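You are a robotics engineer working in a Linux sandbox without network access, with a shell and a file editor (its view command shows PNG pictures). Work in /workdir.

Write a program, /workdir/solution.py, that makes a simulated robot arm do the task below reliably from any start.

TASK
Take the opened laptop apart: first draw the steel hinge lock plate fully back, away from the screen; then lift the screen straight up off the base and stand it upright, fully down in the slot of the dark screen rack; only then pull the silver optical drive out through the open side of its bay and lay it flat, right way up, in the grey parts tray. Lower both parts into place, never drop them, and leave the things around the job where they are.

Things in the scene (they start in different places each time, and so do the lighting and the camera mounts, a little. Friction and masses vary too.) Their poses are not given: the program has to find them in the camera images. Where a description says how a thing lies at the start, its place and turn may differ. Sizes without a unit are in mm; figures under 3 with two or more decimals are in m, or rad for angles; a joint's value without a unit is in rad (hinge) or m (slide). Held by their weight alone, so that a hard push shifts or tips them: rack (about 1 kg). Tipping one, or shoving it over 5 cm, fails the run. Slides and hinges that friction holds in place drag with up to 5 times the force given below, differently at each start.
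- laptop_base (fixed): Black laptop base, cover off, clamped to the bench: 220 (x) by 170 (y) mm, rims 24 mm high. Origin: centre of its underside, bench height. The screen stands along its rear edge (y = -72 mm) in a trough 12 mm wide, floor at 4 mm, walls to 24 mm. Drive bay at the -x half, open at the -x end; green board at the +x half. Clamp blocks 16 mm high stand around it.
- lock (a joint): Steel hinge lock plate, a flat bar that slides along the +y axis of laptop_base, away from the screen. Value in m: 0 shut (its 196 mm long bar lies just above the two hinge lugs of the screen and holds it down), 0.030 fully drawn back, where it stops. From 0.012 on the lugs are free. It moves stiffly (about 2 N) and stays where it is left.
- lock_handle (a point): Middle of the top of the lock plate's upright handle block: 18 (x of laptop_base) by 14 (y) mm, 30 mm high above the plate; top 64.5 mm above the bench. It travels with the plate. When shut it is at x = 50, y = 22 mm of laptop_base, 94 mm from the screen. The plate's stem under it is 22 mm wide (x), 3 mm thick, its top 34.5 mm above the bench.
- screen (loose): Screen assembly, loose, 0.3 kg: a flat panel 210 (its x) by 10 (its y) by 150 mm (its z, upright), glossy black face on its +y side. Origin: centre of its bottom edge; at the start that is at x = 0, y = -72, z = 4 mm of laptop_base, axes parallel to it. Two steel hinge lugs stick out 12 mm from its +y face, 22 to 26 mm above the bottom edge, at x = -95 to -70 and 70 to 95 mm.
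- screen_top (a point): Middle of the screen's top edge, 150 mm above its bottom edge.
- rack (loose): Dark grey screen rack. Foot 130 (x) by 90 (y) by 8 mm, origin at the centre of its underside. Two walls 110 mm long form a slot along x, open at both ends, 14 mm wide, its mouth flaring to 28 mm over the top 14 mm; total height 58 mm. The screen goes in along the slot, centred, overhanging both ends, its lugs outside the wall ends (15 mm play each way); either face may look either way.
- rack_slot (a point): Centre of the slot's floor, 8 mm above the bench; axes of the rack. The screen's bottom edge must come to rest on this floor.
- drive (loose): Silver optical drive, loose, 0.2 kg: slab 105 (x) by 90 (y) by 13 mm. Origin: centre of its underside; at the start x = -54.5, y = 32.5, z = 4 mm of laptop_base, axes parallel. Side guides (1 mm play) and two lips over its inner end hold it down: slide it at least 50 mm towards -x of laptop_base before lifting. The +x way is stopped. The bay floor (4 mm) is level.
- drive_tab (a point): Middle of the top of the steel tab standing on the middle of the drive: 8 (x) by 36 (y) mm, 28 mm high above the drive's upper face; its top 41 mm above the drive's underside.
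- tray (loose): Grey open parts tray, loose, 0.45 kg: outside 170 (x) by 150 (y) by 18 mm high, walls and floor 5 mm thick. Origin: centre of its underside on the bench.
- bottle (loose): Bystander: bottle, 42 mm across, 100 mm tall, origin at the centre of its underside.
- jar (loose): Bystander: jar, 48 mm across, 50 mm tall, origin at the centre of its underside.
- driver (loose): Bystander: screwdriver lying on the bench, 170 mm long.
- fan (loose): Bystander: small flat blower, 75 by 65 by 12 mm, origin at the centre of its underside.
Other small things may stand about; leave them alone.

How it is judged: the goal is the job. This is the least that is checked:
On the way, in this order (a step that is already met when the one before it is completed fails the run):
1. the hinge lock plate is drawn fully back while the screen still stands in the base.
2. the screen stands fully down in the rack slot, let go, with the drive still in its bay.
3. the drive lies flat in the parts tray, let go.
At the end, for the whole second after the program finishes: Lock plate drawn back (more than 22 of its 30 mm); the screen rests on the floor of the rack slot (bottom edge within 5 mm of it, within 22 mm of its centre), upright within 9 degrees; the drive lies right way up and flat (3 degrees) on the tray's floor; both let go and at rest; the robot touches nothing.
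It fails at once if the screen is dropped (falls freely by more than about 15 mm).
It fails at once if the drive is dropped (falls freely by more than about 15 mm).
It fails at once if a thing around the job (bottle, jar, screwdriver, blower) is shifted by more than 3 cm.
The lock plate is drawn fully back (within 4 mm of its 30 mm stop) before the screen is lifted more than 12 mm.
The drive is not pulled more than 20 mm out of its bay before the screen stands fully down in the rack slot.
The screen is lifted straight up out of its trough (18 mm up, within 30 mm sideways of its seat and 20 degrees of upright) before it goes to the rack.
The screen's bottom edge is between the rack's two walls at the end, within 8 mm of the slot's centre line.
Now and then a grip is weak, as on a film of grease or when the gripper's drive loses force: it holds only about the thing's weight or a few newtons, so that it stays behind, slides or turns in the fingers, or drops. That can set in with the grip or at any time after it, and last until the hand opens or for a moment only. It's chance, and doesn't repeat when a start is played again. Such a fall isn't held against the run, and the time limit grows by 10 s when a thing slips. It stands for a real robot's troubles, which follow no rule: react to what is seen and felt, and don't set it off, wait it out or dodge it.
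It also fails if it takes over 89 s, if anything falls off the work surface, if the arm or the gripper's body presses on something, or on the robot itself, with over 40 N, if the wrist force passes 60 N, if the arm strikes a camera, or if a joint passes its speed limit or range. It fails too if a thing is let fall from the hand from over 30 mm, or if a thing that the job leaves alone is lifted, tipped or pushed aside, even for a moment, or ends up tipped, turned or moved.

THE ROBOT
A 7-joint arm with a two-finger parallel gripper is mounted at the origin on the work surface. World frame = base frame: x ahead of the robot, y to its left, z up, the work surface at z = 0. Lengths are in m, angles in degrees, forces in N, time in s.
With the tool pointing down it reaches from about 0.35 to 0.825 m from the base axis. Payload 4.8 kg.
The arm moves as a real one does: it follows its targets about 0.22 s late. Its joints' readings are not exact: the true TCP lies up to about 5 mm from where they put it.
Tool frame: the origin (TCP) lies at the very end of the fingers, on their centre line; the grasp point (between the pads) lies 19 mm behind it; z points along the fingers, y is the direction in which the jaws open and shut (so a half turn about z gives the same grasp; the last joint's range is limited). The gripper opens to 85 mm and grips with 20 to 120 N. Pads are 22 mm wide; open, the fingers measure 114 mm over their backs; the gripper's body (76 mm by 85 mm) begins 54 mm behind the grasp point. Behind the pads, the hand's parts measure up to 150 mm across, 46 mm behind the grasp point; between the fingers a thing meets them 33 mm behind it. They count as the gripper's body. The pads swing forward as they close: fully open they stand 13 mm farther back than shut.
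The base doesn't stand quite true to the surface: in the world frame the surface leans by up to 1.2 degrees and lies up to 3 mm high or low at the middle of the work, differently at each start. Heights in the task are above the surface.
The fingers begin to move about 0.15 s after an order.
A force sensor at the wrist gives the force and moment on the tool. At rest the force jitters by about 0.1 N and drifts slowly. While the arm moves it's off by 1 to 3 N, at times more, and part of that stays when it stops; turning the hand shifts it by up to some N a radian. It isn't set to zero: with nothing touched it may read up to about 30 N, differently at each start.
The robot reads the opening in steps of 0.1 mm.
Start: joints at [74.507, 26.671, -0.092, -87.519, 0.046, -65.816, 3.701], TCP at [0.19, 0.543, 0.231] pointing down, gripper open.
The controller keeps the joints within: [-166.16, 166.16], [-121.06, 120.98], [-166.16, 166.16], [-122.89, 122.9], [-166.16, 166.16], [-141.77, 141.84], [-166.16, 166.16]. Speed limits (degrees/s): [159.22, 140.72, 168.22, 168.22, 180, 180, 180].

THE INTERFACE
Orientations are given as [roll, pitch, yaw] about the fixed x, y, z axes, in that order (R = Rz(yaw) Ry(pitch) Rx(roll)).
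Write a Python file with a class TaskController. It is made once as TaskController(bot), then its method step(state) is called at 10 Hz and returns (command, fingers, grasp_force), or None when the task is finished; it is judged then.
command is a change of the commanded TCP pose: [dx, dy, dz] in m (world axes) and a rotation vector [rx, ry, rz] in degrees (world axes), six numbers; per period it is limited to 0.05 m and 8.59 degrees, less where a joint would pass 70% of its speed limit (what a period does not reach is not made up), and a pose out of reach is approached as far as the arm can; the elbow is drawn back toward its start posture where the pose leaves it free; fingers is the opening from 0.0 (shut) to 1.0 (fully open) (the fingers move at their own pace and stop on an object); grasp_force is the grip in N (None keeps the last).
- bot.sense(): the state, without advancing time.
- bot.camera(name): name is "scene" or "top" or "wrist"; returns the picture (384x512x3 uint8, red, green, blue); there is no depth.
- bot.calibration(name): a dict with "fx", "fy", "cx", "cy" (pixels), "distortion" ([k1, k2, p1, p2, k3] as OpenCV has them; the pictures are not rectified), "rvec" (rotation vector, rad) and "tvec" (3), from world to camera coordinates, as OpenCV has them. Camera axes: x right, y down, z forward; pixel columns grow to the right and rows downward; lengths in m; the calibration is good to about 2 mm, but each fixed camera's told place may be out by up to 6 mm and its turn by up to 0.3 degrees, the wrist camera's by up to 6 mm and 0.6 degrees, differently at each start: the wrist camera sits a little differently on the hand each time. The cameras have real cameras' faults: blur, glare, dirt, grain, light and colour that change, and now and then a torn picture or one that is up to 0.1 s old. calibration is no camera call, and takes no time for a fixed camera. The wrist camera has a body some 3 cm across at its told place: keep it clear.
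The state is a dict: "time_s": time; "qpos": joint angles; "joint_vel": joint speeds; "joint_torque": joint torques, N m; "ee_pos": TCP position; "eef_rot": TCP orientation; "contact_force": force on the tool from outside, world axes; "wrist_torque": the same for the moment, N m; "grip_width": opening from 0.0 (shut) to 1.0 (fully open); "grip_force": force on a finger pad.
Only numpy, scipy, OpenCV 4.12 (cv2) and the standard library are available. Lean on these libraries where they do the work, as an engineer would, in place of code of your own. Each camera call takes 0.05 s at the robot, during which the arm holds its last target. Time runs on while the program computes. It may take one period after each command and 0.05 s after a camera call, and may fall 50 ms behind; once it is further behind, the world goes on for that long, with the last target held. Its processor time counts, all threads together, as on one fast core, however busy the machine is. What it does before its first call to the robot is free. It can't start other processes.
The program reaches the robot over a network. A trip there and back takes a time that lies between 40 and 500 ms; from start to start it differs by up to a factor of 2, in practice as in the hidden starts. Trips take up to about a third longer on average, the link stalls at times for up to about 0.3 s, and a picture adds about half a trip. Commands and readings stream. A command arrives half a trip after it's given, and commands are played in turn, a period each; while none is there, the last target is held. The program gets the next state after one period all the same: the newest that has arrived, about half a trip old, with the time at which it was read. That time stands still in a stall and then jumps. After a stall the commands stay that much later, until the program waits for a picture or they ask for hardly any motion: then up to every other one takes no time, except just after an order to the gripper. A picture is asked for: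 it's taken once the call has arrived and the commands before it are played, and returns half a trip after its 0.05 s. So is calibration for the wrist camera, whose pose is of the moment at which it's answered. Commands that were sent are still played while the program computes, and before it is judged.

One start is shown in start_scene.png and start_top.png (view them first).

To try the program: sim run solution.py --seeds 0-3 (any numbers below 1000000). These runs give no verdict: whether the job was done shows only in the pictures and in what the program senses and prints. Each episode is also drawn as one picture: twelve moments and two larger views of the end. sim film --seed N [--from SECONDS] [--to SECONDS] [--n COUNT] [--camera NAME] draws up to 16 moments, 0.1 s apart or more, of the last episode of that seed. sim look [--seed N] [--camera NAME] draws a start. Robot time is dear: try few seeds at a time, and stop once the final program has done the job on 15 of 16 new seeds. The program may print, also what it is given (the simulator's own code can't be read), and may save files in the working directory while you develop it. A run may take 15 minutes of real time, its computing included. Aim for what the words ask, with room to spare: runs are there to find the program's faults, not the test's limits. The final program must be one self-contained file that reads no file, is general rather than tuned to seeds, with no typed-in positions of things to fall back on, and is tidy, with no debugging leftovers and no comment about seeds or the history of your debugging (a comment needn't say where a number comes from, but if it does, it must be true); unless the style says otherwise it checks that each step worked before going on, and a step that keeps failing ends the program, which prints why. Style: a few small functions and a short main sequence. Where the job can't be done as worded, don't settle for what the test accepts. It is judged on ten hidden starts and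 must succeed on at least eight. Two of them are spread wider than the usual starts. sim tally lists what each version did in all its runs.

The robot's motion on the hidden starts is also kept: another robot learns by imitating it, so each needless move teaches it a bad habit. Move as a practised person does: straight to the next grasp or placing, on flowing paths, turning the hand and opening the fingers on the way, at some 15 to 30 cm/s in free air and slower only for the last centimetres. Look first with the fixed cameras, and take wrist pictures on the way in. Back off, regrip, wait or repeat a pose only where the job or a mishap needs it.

View /workdir/start_scene.png

View /workdir/start_top.png

```bash
cd /workdir; ls -la; sim --help; which sim; python3 -V; nproc
```

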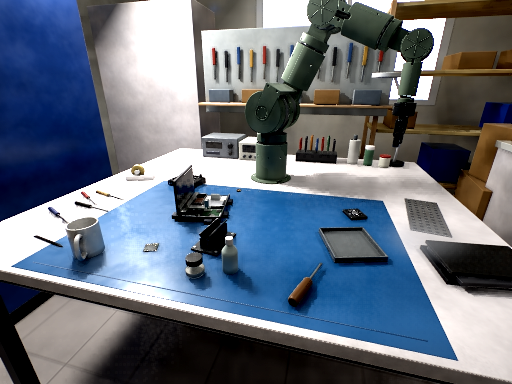

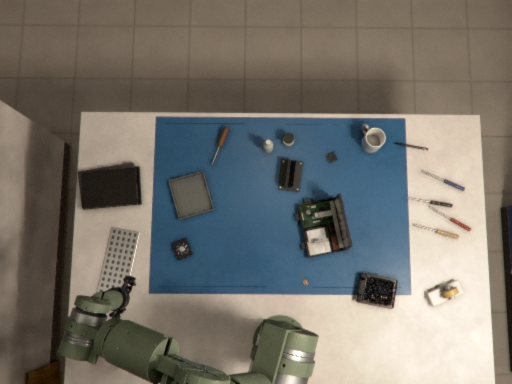

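```text
total 492
drwxr-xr-x  3 agent agent   4096 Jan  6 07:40 .
drwxr-xr-x 23 root  root    4096 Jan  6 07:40 ..
drwxr-xr-x  2 agent agent   4096 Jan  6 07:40 pics
-rw-r--r--  1 agent agent 237679 Jan  1  1970 start_scene.png
-rw-r--r--  1 agent agent 248073 Jan  1  1970 start_top.png
usage: sim [-h] {run,look,film,tally} ...

positional arguments:
  {run,look,film,tally}

options:
  -h, --help            show this help message and exit
/bin/sim
Python 3.13.15
4
```

```bash
cd /workdir; for c in run look film tally; do sim $c --help; done; ls pics; python3 -c "import cv2,scipy,numpy;print(cv2.__version__,scipy.__version__,numpy.__version__)"; pip list 2>/dev/null
```

```bash
cd /workdir; python3 -c "
import cv2
a=cv2.imread('start_top.png');cv2.imwrite('/tmp/a.png',cv2.resize(a[100:310,140:420],None,fx=4,fy=4,interpolation=cv2.INTER_CUBIC))
a=cv2.imread('start_scene.png');cv2.imwrite('/tmp/b.png',cv2.resize(a[150:320,130:410],None,fx=4,fy=4,interpolation=cv2.INTER_CUBIC))"
```

View /tmp/a.png

View /tmp/b.png

```text
usage: sim run [-h] [--seeds SEEDS] [--film] program

positional arguments:
  program

options:
  -h, --help     show this help message and exit
  --seeds SEEDS
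  --film
usage: sim look [-h] [--seed SEED] [--camera CAMERA]

options:
  -h, --help       show this help message and exit
  --seed SEED
  --camera CAMERA
usage: sim film [-h] [--seed SEED] [--from START] [--to STOP] [--n N]
                [--camera CAMERA]

options:
  -h, --help       show this help message and exit
  --seed SEED
  --from START
  --to STOP
  --n N
  --camera CAMERA
usage: sim tally [-h] [program]

positional arguments:
  program

options:
  -h, --help  show this help message and exit
4.12.0 1.16.1 2.3.5
```

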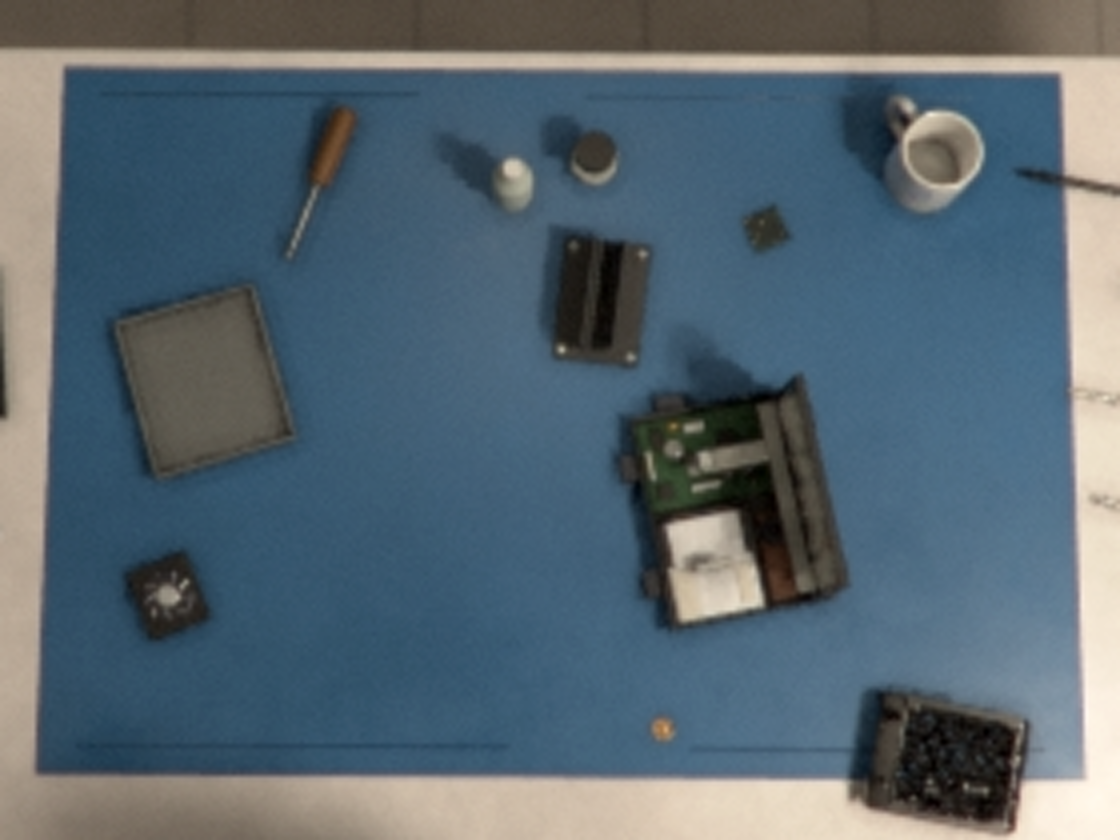

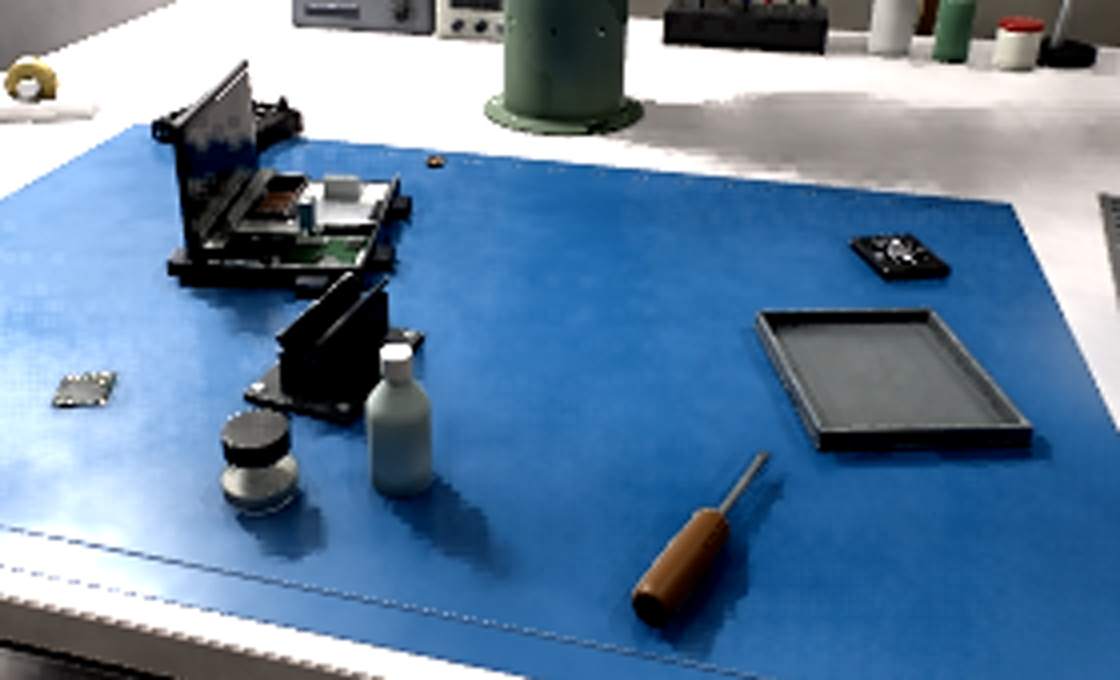

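```bash
cd /workdir; time sim look --seed 1 --camera top; sim look --seed 1 --camera wrist; sim look --seed 1;  ls -la pics; python3 -c "
import cv2,glob
for f in glob.glob('pics/*'): print(f,cv2.imread(f).shape)"
```

```text
picture: /workdir/pics/look_1.png
picture: /workdir/pics/look_2.png
picture: /workdir/pics/look_3.png
total 696
drwxr-xr-x 2 agent agent   4096 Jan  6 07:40 .
drwxr-xr-x 3 agent agent   4096 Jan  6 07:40 ..
-rw-r--r-- 1 agent agent 243410 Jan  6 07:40 look_1.png
-rw-r--r-- 1 agent agent 198879 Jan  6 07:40 look_2.png
-rw-r--r-- 1 agent agent 256714 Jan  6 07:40 look_3.png
pics/look_3.png (384, 512, 3)
pics/look_1.png (384, 512, 3)
pics/look_2.png (384, 512, 3)

real	0m1.680s
user	0m0.018s
sys	0m0.005s
```

```bash
cd /workdir; mkdir -p dev/looks; for s in $(seq 0 23); do for c in top scene; do f=$(sim look --seed $s --camera $c | awk '{print $2}'); mv $f dev/looks/${c}_$s.png; done; done; python3 -c "
import cv2,numpy as np
for k in range(2):
  ims=[cv2.resize(cv2.imread(f'dev/looks/top_{s}.png')[70:330,100:450],None,fx=1.4,fy=1.4,interpolation=cv2.INTER_CUBIC) for s in range(12*k,12*k+12)]
  cv2.imwrite(f'/tmp/m{k}.png',np.vstack([np.hstack(ims[i*4:i*4+4]) for i in range(3)]))
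ims=[cv2.imread(f'dev/looks/scene_{s}.png') for s in range(12)]
cv2.imwrite(f'/tmp/s.png',np.vstack([np.hstack(ims[i*4:i*4+4]) for i in range(3)]))
"
```

View /tmp/m0.png

View /tmp/m1.png

View /tmp/s.png

View /workdir/pics/look_2.png

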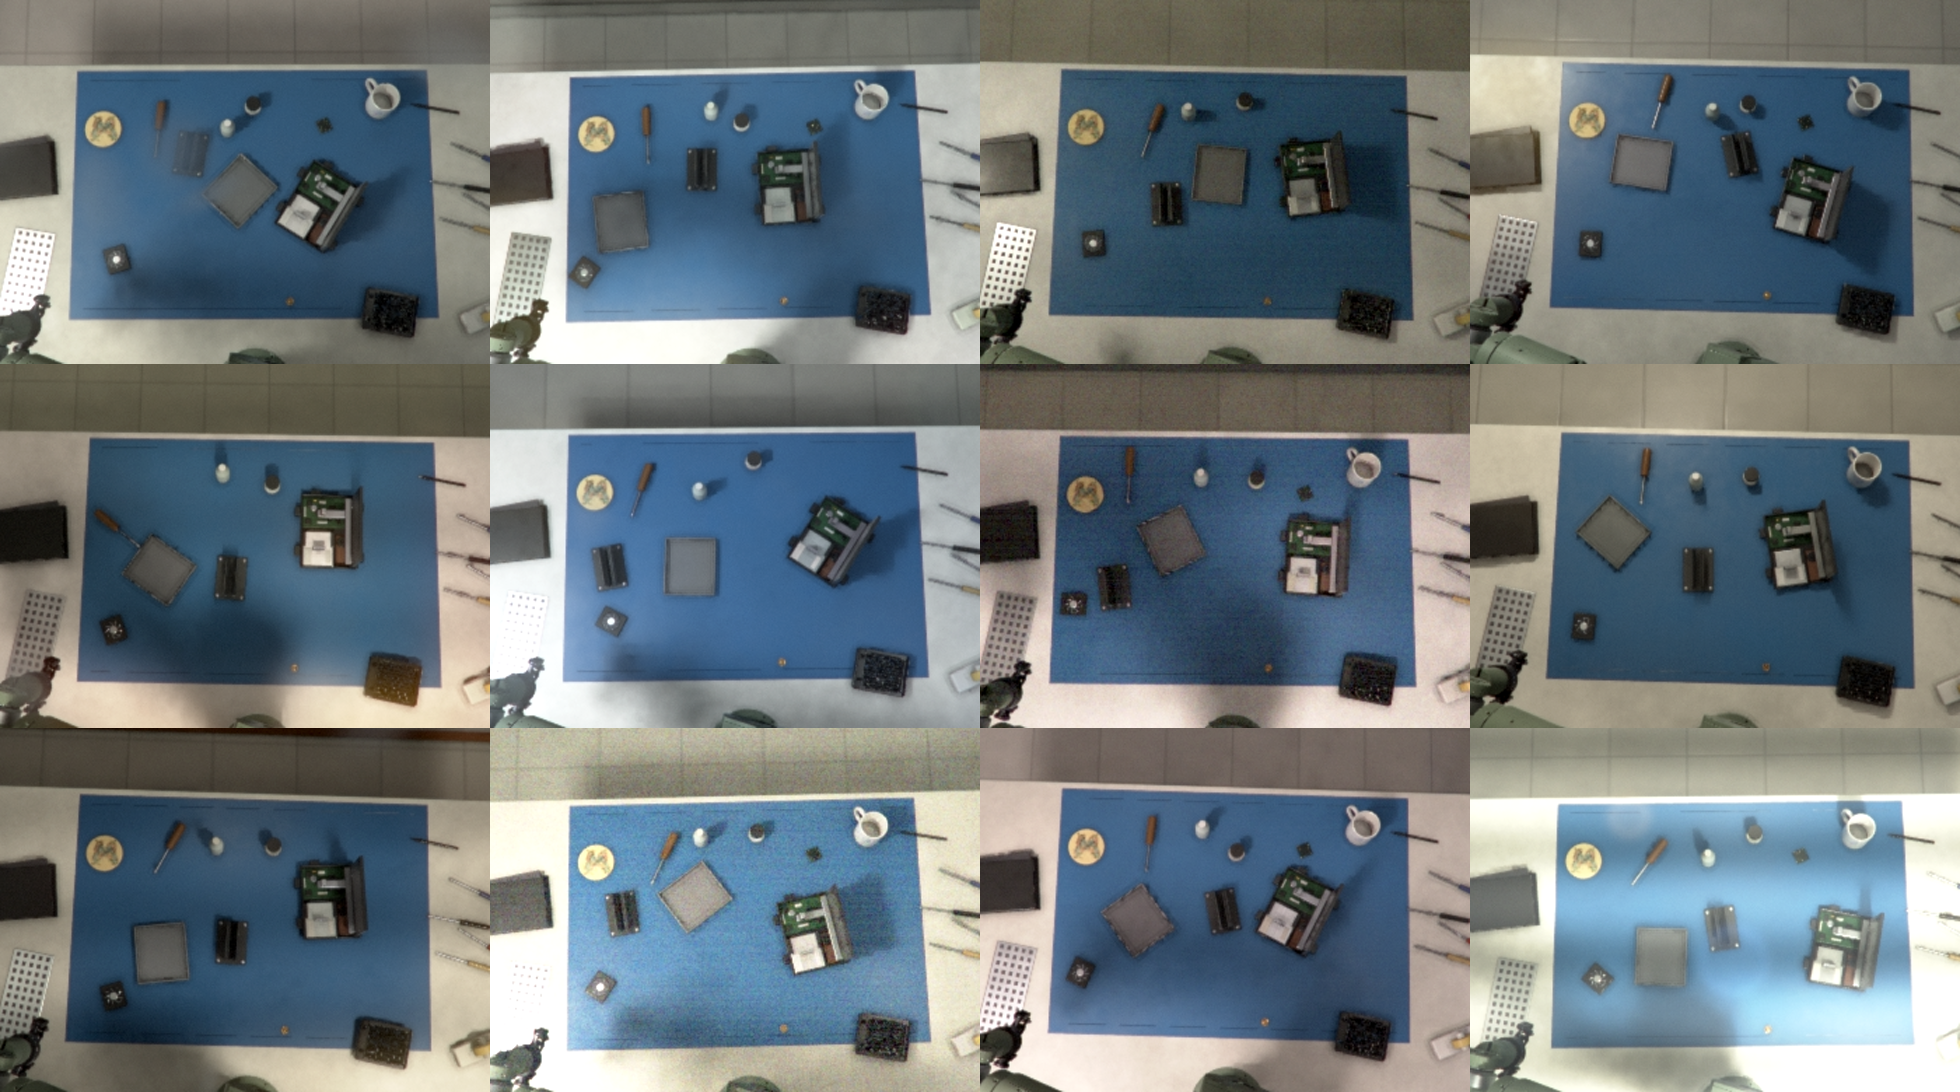

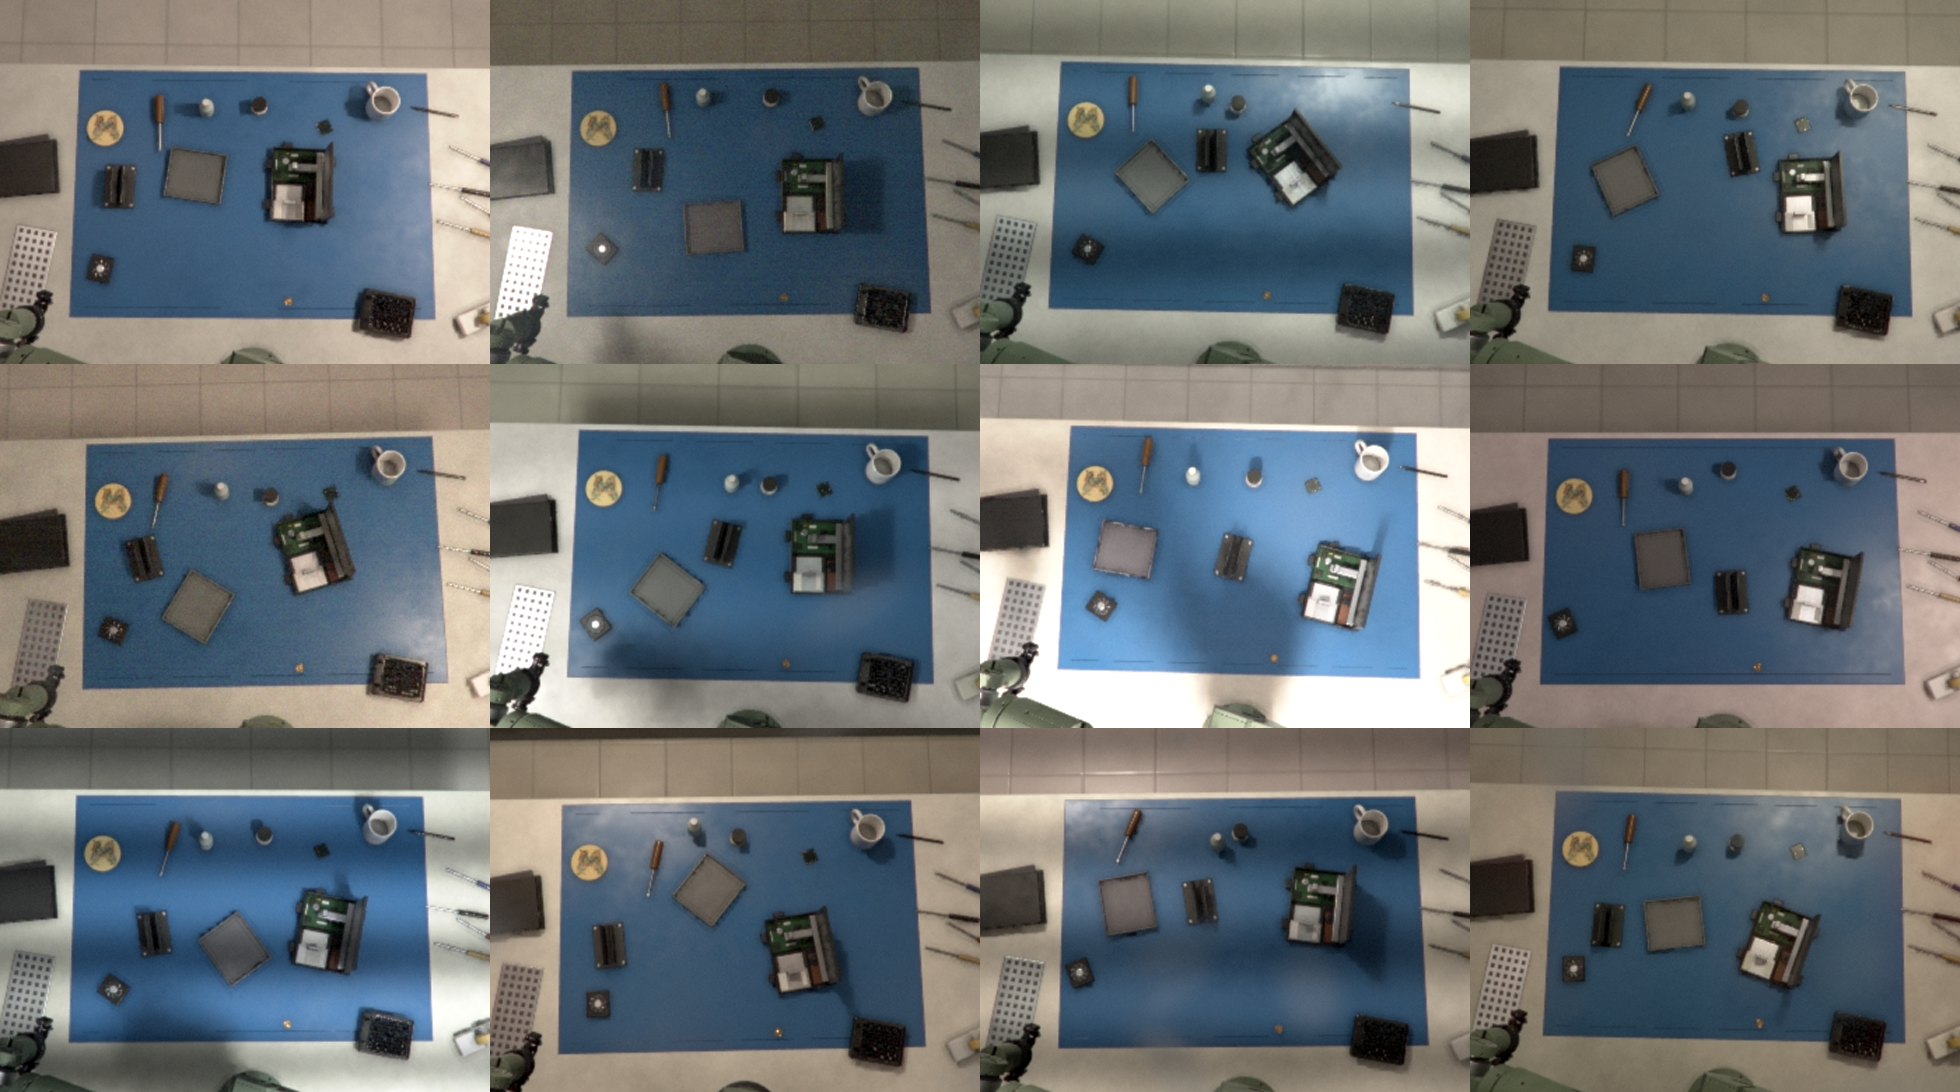

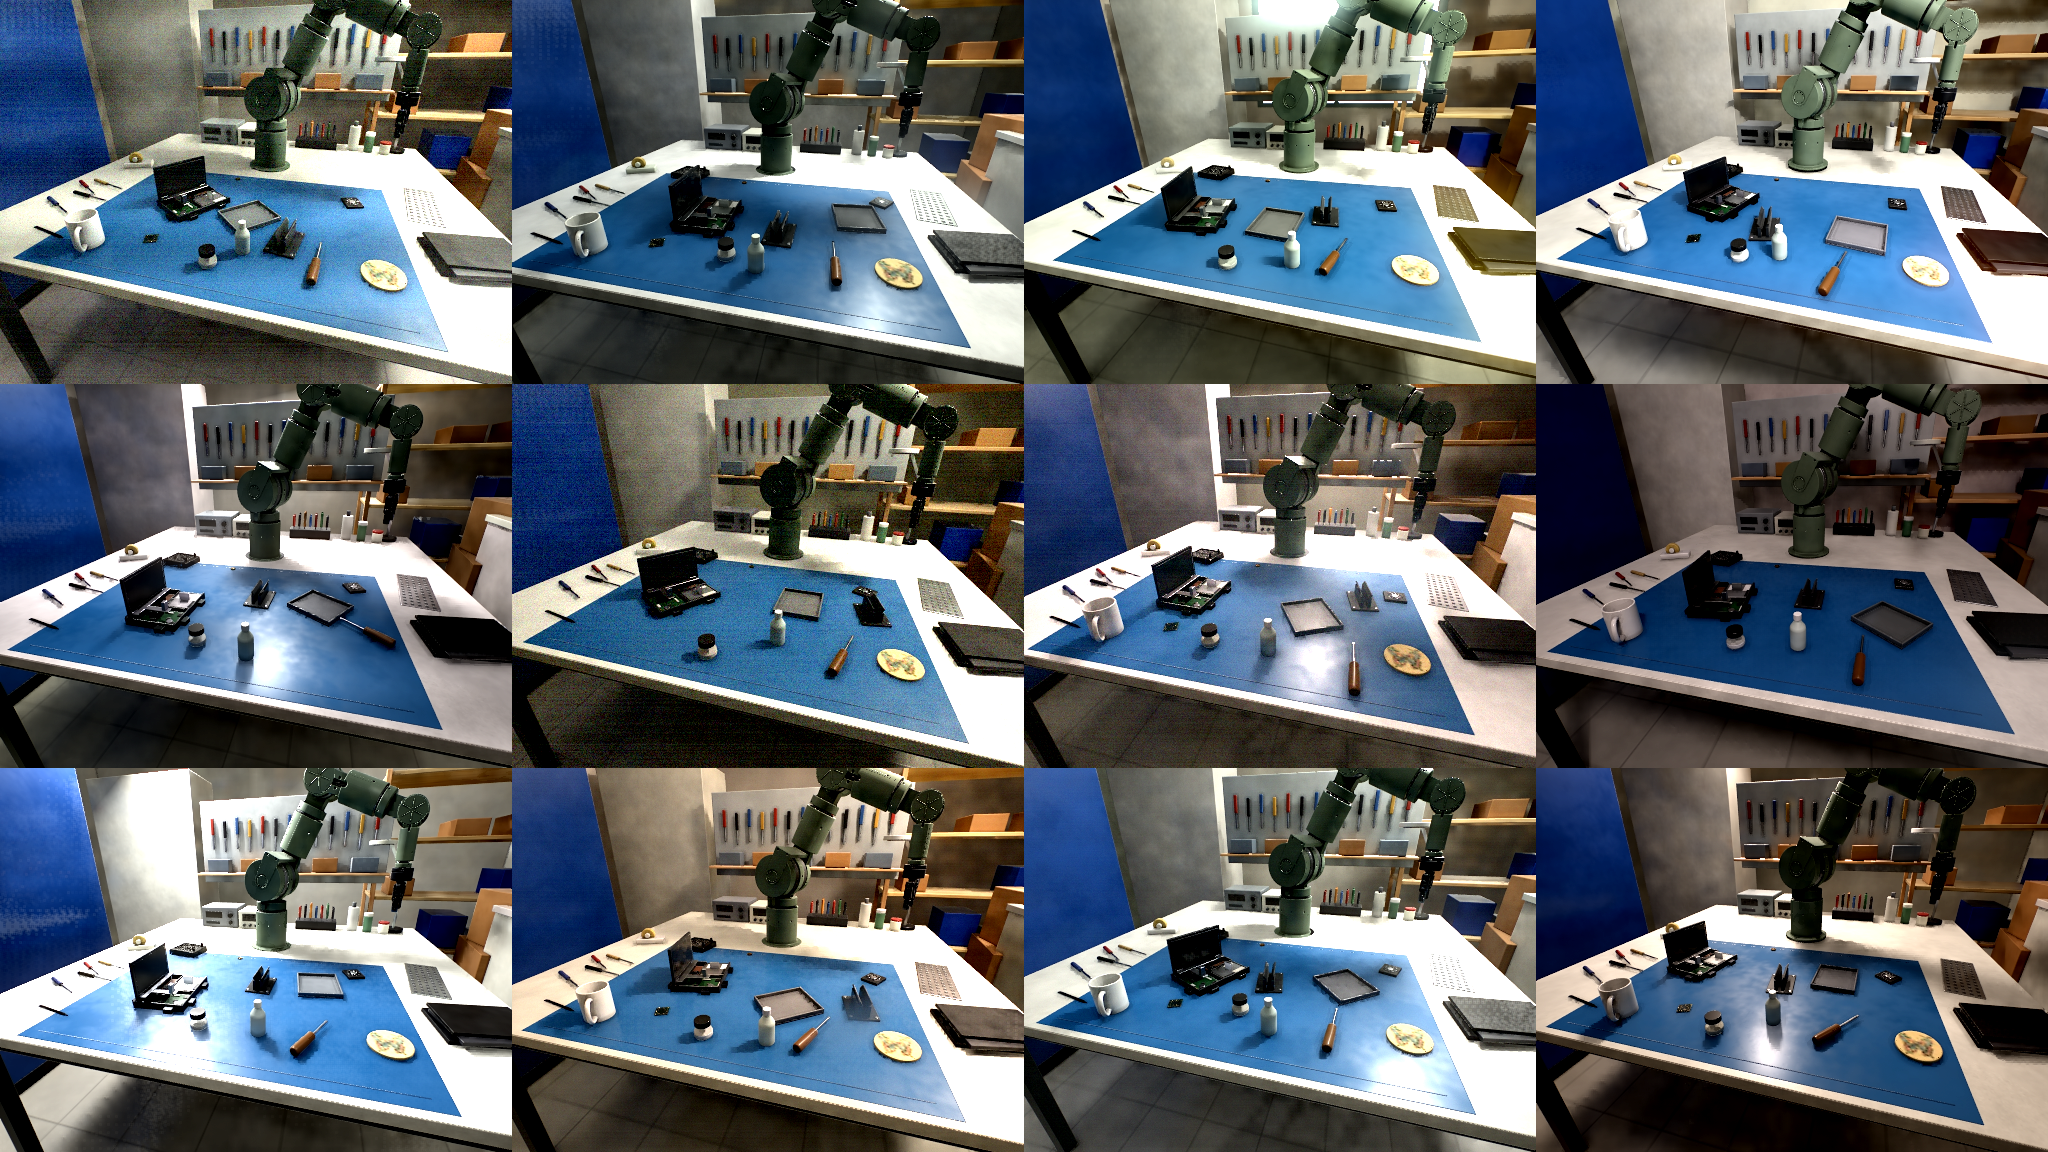

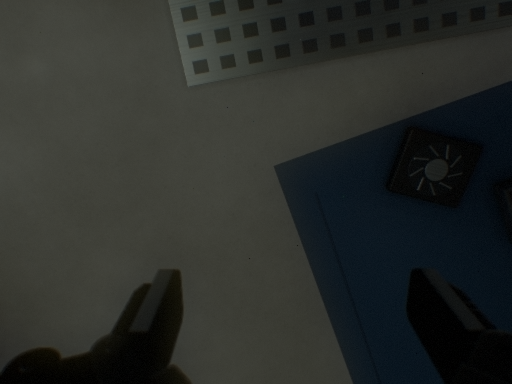

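```bash
cd /workdir; mkdir -p dev/data; cat > dev/probe0.py <<'E'
import numpy as np, cv2, time, pickle
from scipy.spatial.transform import Rotation as Ro
np.set_printoptions(precision=4,suppress=True,linewidth=150)
class TaskController:
    def __init__(s,bot):
        s.bot=bot; s.g=s.run()
    def step(s,st):
        s.st=st
        return next(s.g,None)
    def run(s):
        b=s.bot
        print(s.st)
        for n in ('top','scene','wrist'):
            t=b.sense()['time_s']; c=b.calibration(n); t1=b.sense()['time_s'];im=b.camera(n); print(n,c,t,t1,b.sense()['time_s'])
            R=cv2.Rodrigues(np.array(c['rvec']))[0]; p=-R.T@np.array(c['tvec']).ravel(); print(p,R.T)
        Rt=Ro.from_euler('xyz',s.st['eef_rot'],degrees=True).as_matrix()
        print('cam in tool',Rt.T@(p-s.st['ee_pos']),Rt.T@R.T)
        for i in range(25):
            print(s.st['time_s'],np.array(s.st['ee_pos']),np.array(s.st['contact_force']),s.st['grip_width'],s.st['grip_force'])
            yield [0.01 if 2<=i<10 else 0,0,0,0,0,0],(1 if i<10 else 0),40
E
sim run dev/probe0.py --seeds 1
```

```text
seed 1: ran (4.35 s)
  peaks (forces smoothed over 0.04 s; joint_speed as a share of its limit): {'wrist_N': 0.62, 'joint_speed': 0.07}
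  printed:
    {'time_s': 0.0, 'qpos': array([ 74.5086,  26.7125,  -0.087 , -87.5591,   0.0496, -65.8156,   3.7012]), 'joint_vel': array([-0.0314,  0.0079,  0.0423,  0.0351,  0.022 ,  0.0389,  0.0045]), 'joint_torque': array([ -1.3431, -73.3609,  -5.0712,  38.207 ,  -1.2704,   0.0344,   0.0131]), 'ee_pos': array([0.1898, 0.5423, 0.2306]), 'eef_rot': array([-179.9995,    0.0874,   70.7114]), 'contact_force': array([  1.7973, -11.7592,  -5.295 ]), 'wrist_torque': array([-0.1273,  0.0365, -0.139 ]), 'grip_force': 0.0, 'grip_width': 1.000327868852459}
    top {'fx': 484.05333333333334, 'fy': 484.05333333333334, 'cx': 268.94, 'cy': 202.91333333333333, 'distortion': array([-0.0024,  0.    ,  0.    ,  0.    ,  0.    ]), 'rvec': array([ 2.1271, -2.1708,  0.1448]), 'tvec': array([0.079 , 0.5669, 1.9429])} 0.0 0.0 0.1167
    [0.2972 0.0648 2.0025] [[-0.02   -0.9904  0.1369]
     [-0.9998  0.0204  0.0013]
     [-0.0041 -0.1368 -0.9906]]
    scene {'fx': 264.21333333333337, 'fy': 264.21333333333337, 'cx': 255.5, 'cy': 191.5, 'distortion': array([-0.0033,  0.0014,  0.    ,  0.    ,  0.    ]), 'rvec': array([ 1.3462,  1.6758, -1.1101]), 'tvec': array([ 0.0428, -0.1198,  1.4143])} 0.1167 0.1167 0.25
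    [1.3331 0.2354 0.4288] [[-0.2083  0.3713 -0.9048]
     [ 0.978   0.0895 -0.1884]
     [ 0.011  -0.9242 -0.3818]]
    wrist {'fx': 391.30133333333333, 'fy': 391.30133333333333, 'cx': 261.148, 'cy': 188.908, 'distortion': array([0., 0., 0., 0., 0.]), 'rvec': array([-2.788 ,  0.4729,  0.0783]), 'tvec': array([0.0166, 0.5034, 0.559 ])} 0.25 0.325 0.4583
    [0.2004 0.6215 0.374 ] [[ 0.944  -0.313  -0.1047]
     [-0.33   -0.897  -0.2941]
     [-0.0018  0.3122 -0.95  ]]
    cam in tool [ 0.078  -0.0161 -0.1435] [[ 0.0003 -0.9505 -0.3107]
     [ 1.      0.0009 -0.0016]
     [ 0.0018 -0.3107  0.9505]]
    0.0 [0.1898 0.5423 0.2306] [  1.7973 -11.7592  -5.295 ] 1.000327868852459 0.0
    0.5583 [0.1898 0.5423 0.2306] [  1.7775 -11.6649  -5.2123] 1.000327868852459 0.0
    0.6583 [0.1898 0.5423 0.2306] [  1.8582 -11.7622  -5.3568] 1.000327868852459 0.0
    0.7583 [0.1898 0.5423 0.2306] [  1.6704 -11.6731  -5.3164] 1.000327868852459 0.0
    0.8583 [0.1898 0.5423 0.2306] [  0.9959 -11.7948  -5.6603] 1.000327868852459 0.0
    0.9583 [0.1937 0.5432 0.2319] [  1.7231 -11.6419  -6.0149] 1.000327868852459 0.0
    1.05 [0.2019 0.5441 0.2335] [  0.9794 -11.9201  -4.494 ] 1.000327868852459 0.0
    1.15 [0.2126 0.5438 0.2333] [  0.9902 -11.9033  -6.3383] 1.000327868852459 0.0
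    1.2583 [0.2242 0.5426 0.2316] [  1.9851 -10.988   -5.5166] 1.000327868852459 0.0
    1.3583 [0.234  0.5421 0.2303] [  2.1564 -11.5675  -5.0115] 1.000327868852459 0.0
    1.4583 [0.2431 0.5425 0.2302] [  2.0689 -10.7052  -6.0528] 1.000327868852459 0.0
    1.5583 [0.2526 0.5429 0.2308] [  1.6382 -11.2089  -5.2065] 1.000327868852459 0.0
    1.65 [0.2618 0.543  0.2313] [  1.7617 -10.6781  -5.4114] 1.000327868852459 0.0
    1.7583 [0.2679 0.5428 0.2309] [  1.7507 -11.7591  -5.3127] 0.9221311475409836 0.0
    1.85 [0.2691 0.5425 0.2305] [  1.7015 -11.4782  -5.193 ] 0.7760655737704918 0.0
    1.9583 [0.269  0.5425 0.2304] [  1.6381 -11.6683  -5.3109] 0.5886885245901639 0.0
    2.0583 [0.269  0.5426 0.2304] [  1.5609 -11.5091  -5.2571] 0.4072131147540984 0.0
    2.1583 [0.2692 0.5426 0.2304] [  1.6584 -11.563   -5.4777] 0.22131147540983606 0.0
    2.25 [0.2695 0.5426 0.2304] [  1.885  -11.4971  -5.5183] 0.05459016393442623 0.0
    2.3583 [0.2697 0.5426 0.2303] [  1.7112 -11.4928  -5.3735] 0.0 0.0
    2.4583 [0.2698 0.5426 0.2303] [  1.6093 -11.3467  -5.4928] 0.0 0.0
    2.55 [0.2699 0.5427 0.2303] [  1.583  -11.3081  -5.5581] 0.0 0.0
    2.65 [0.27   0.5427 0.2303] [  1.6087 -11.2223  -5.3769] 0.0 0.0
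    2.75 [0.27   0.5428 0.2302] [  1.6573 -11.3418  -5.522 ] 0.0 0.0
    2.8583 [0.2701 0.5429 0.2306] [  1.7163 -11.2038  -5.7745] 0.0 0.0
seed 1 drawn, picture: /workdir/pics/film_1_1.png
1 run
```

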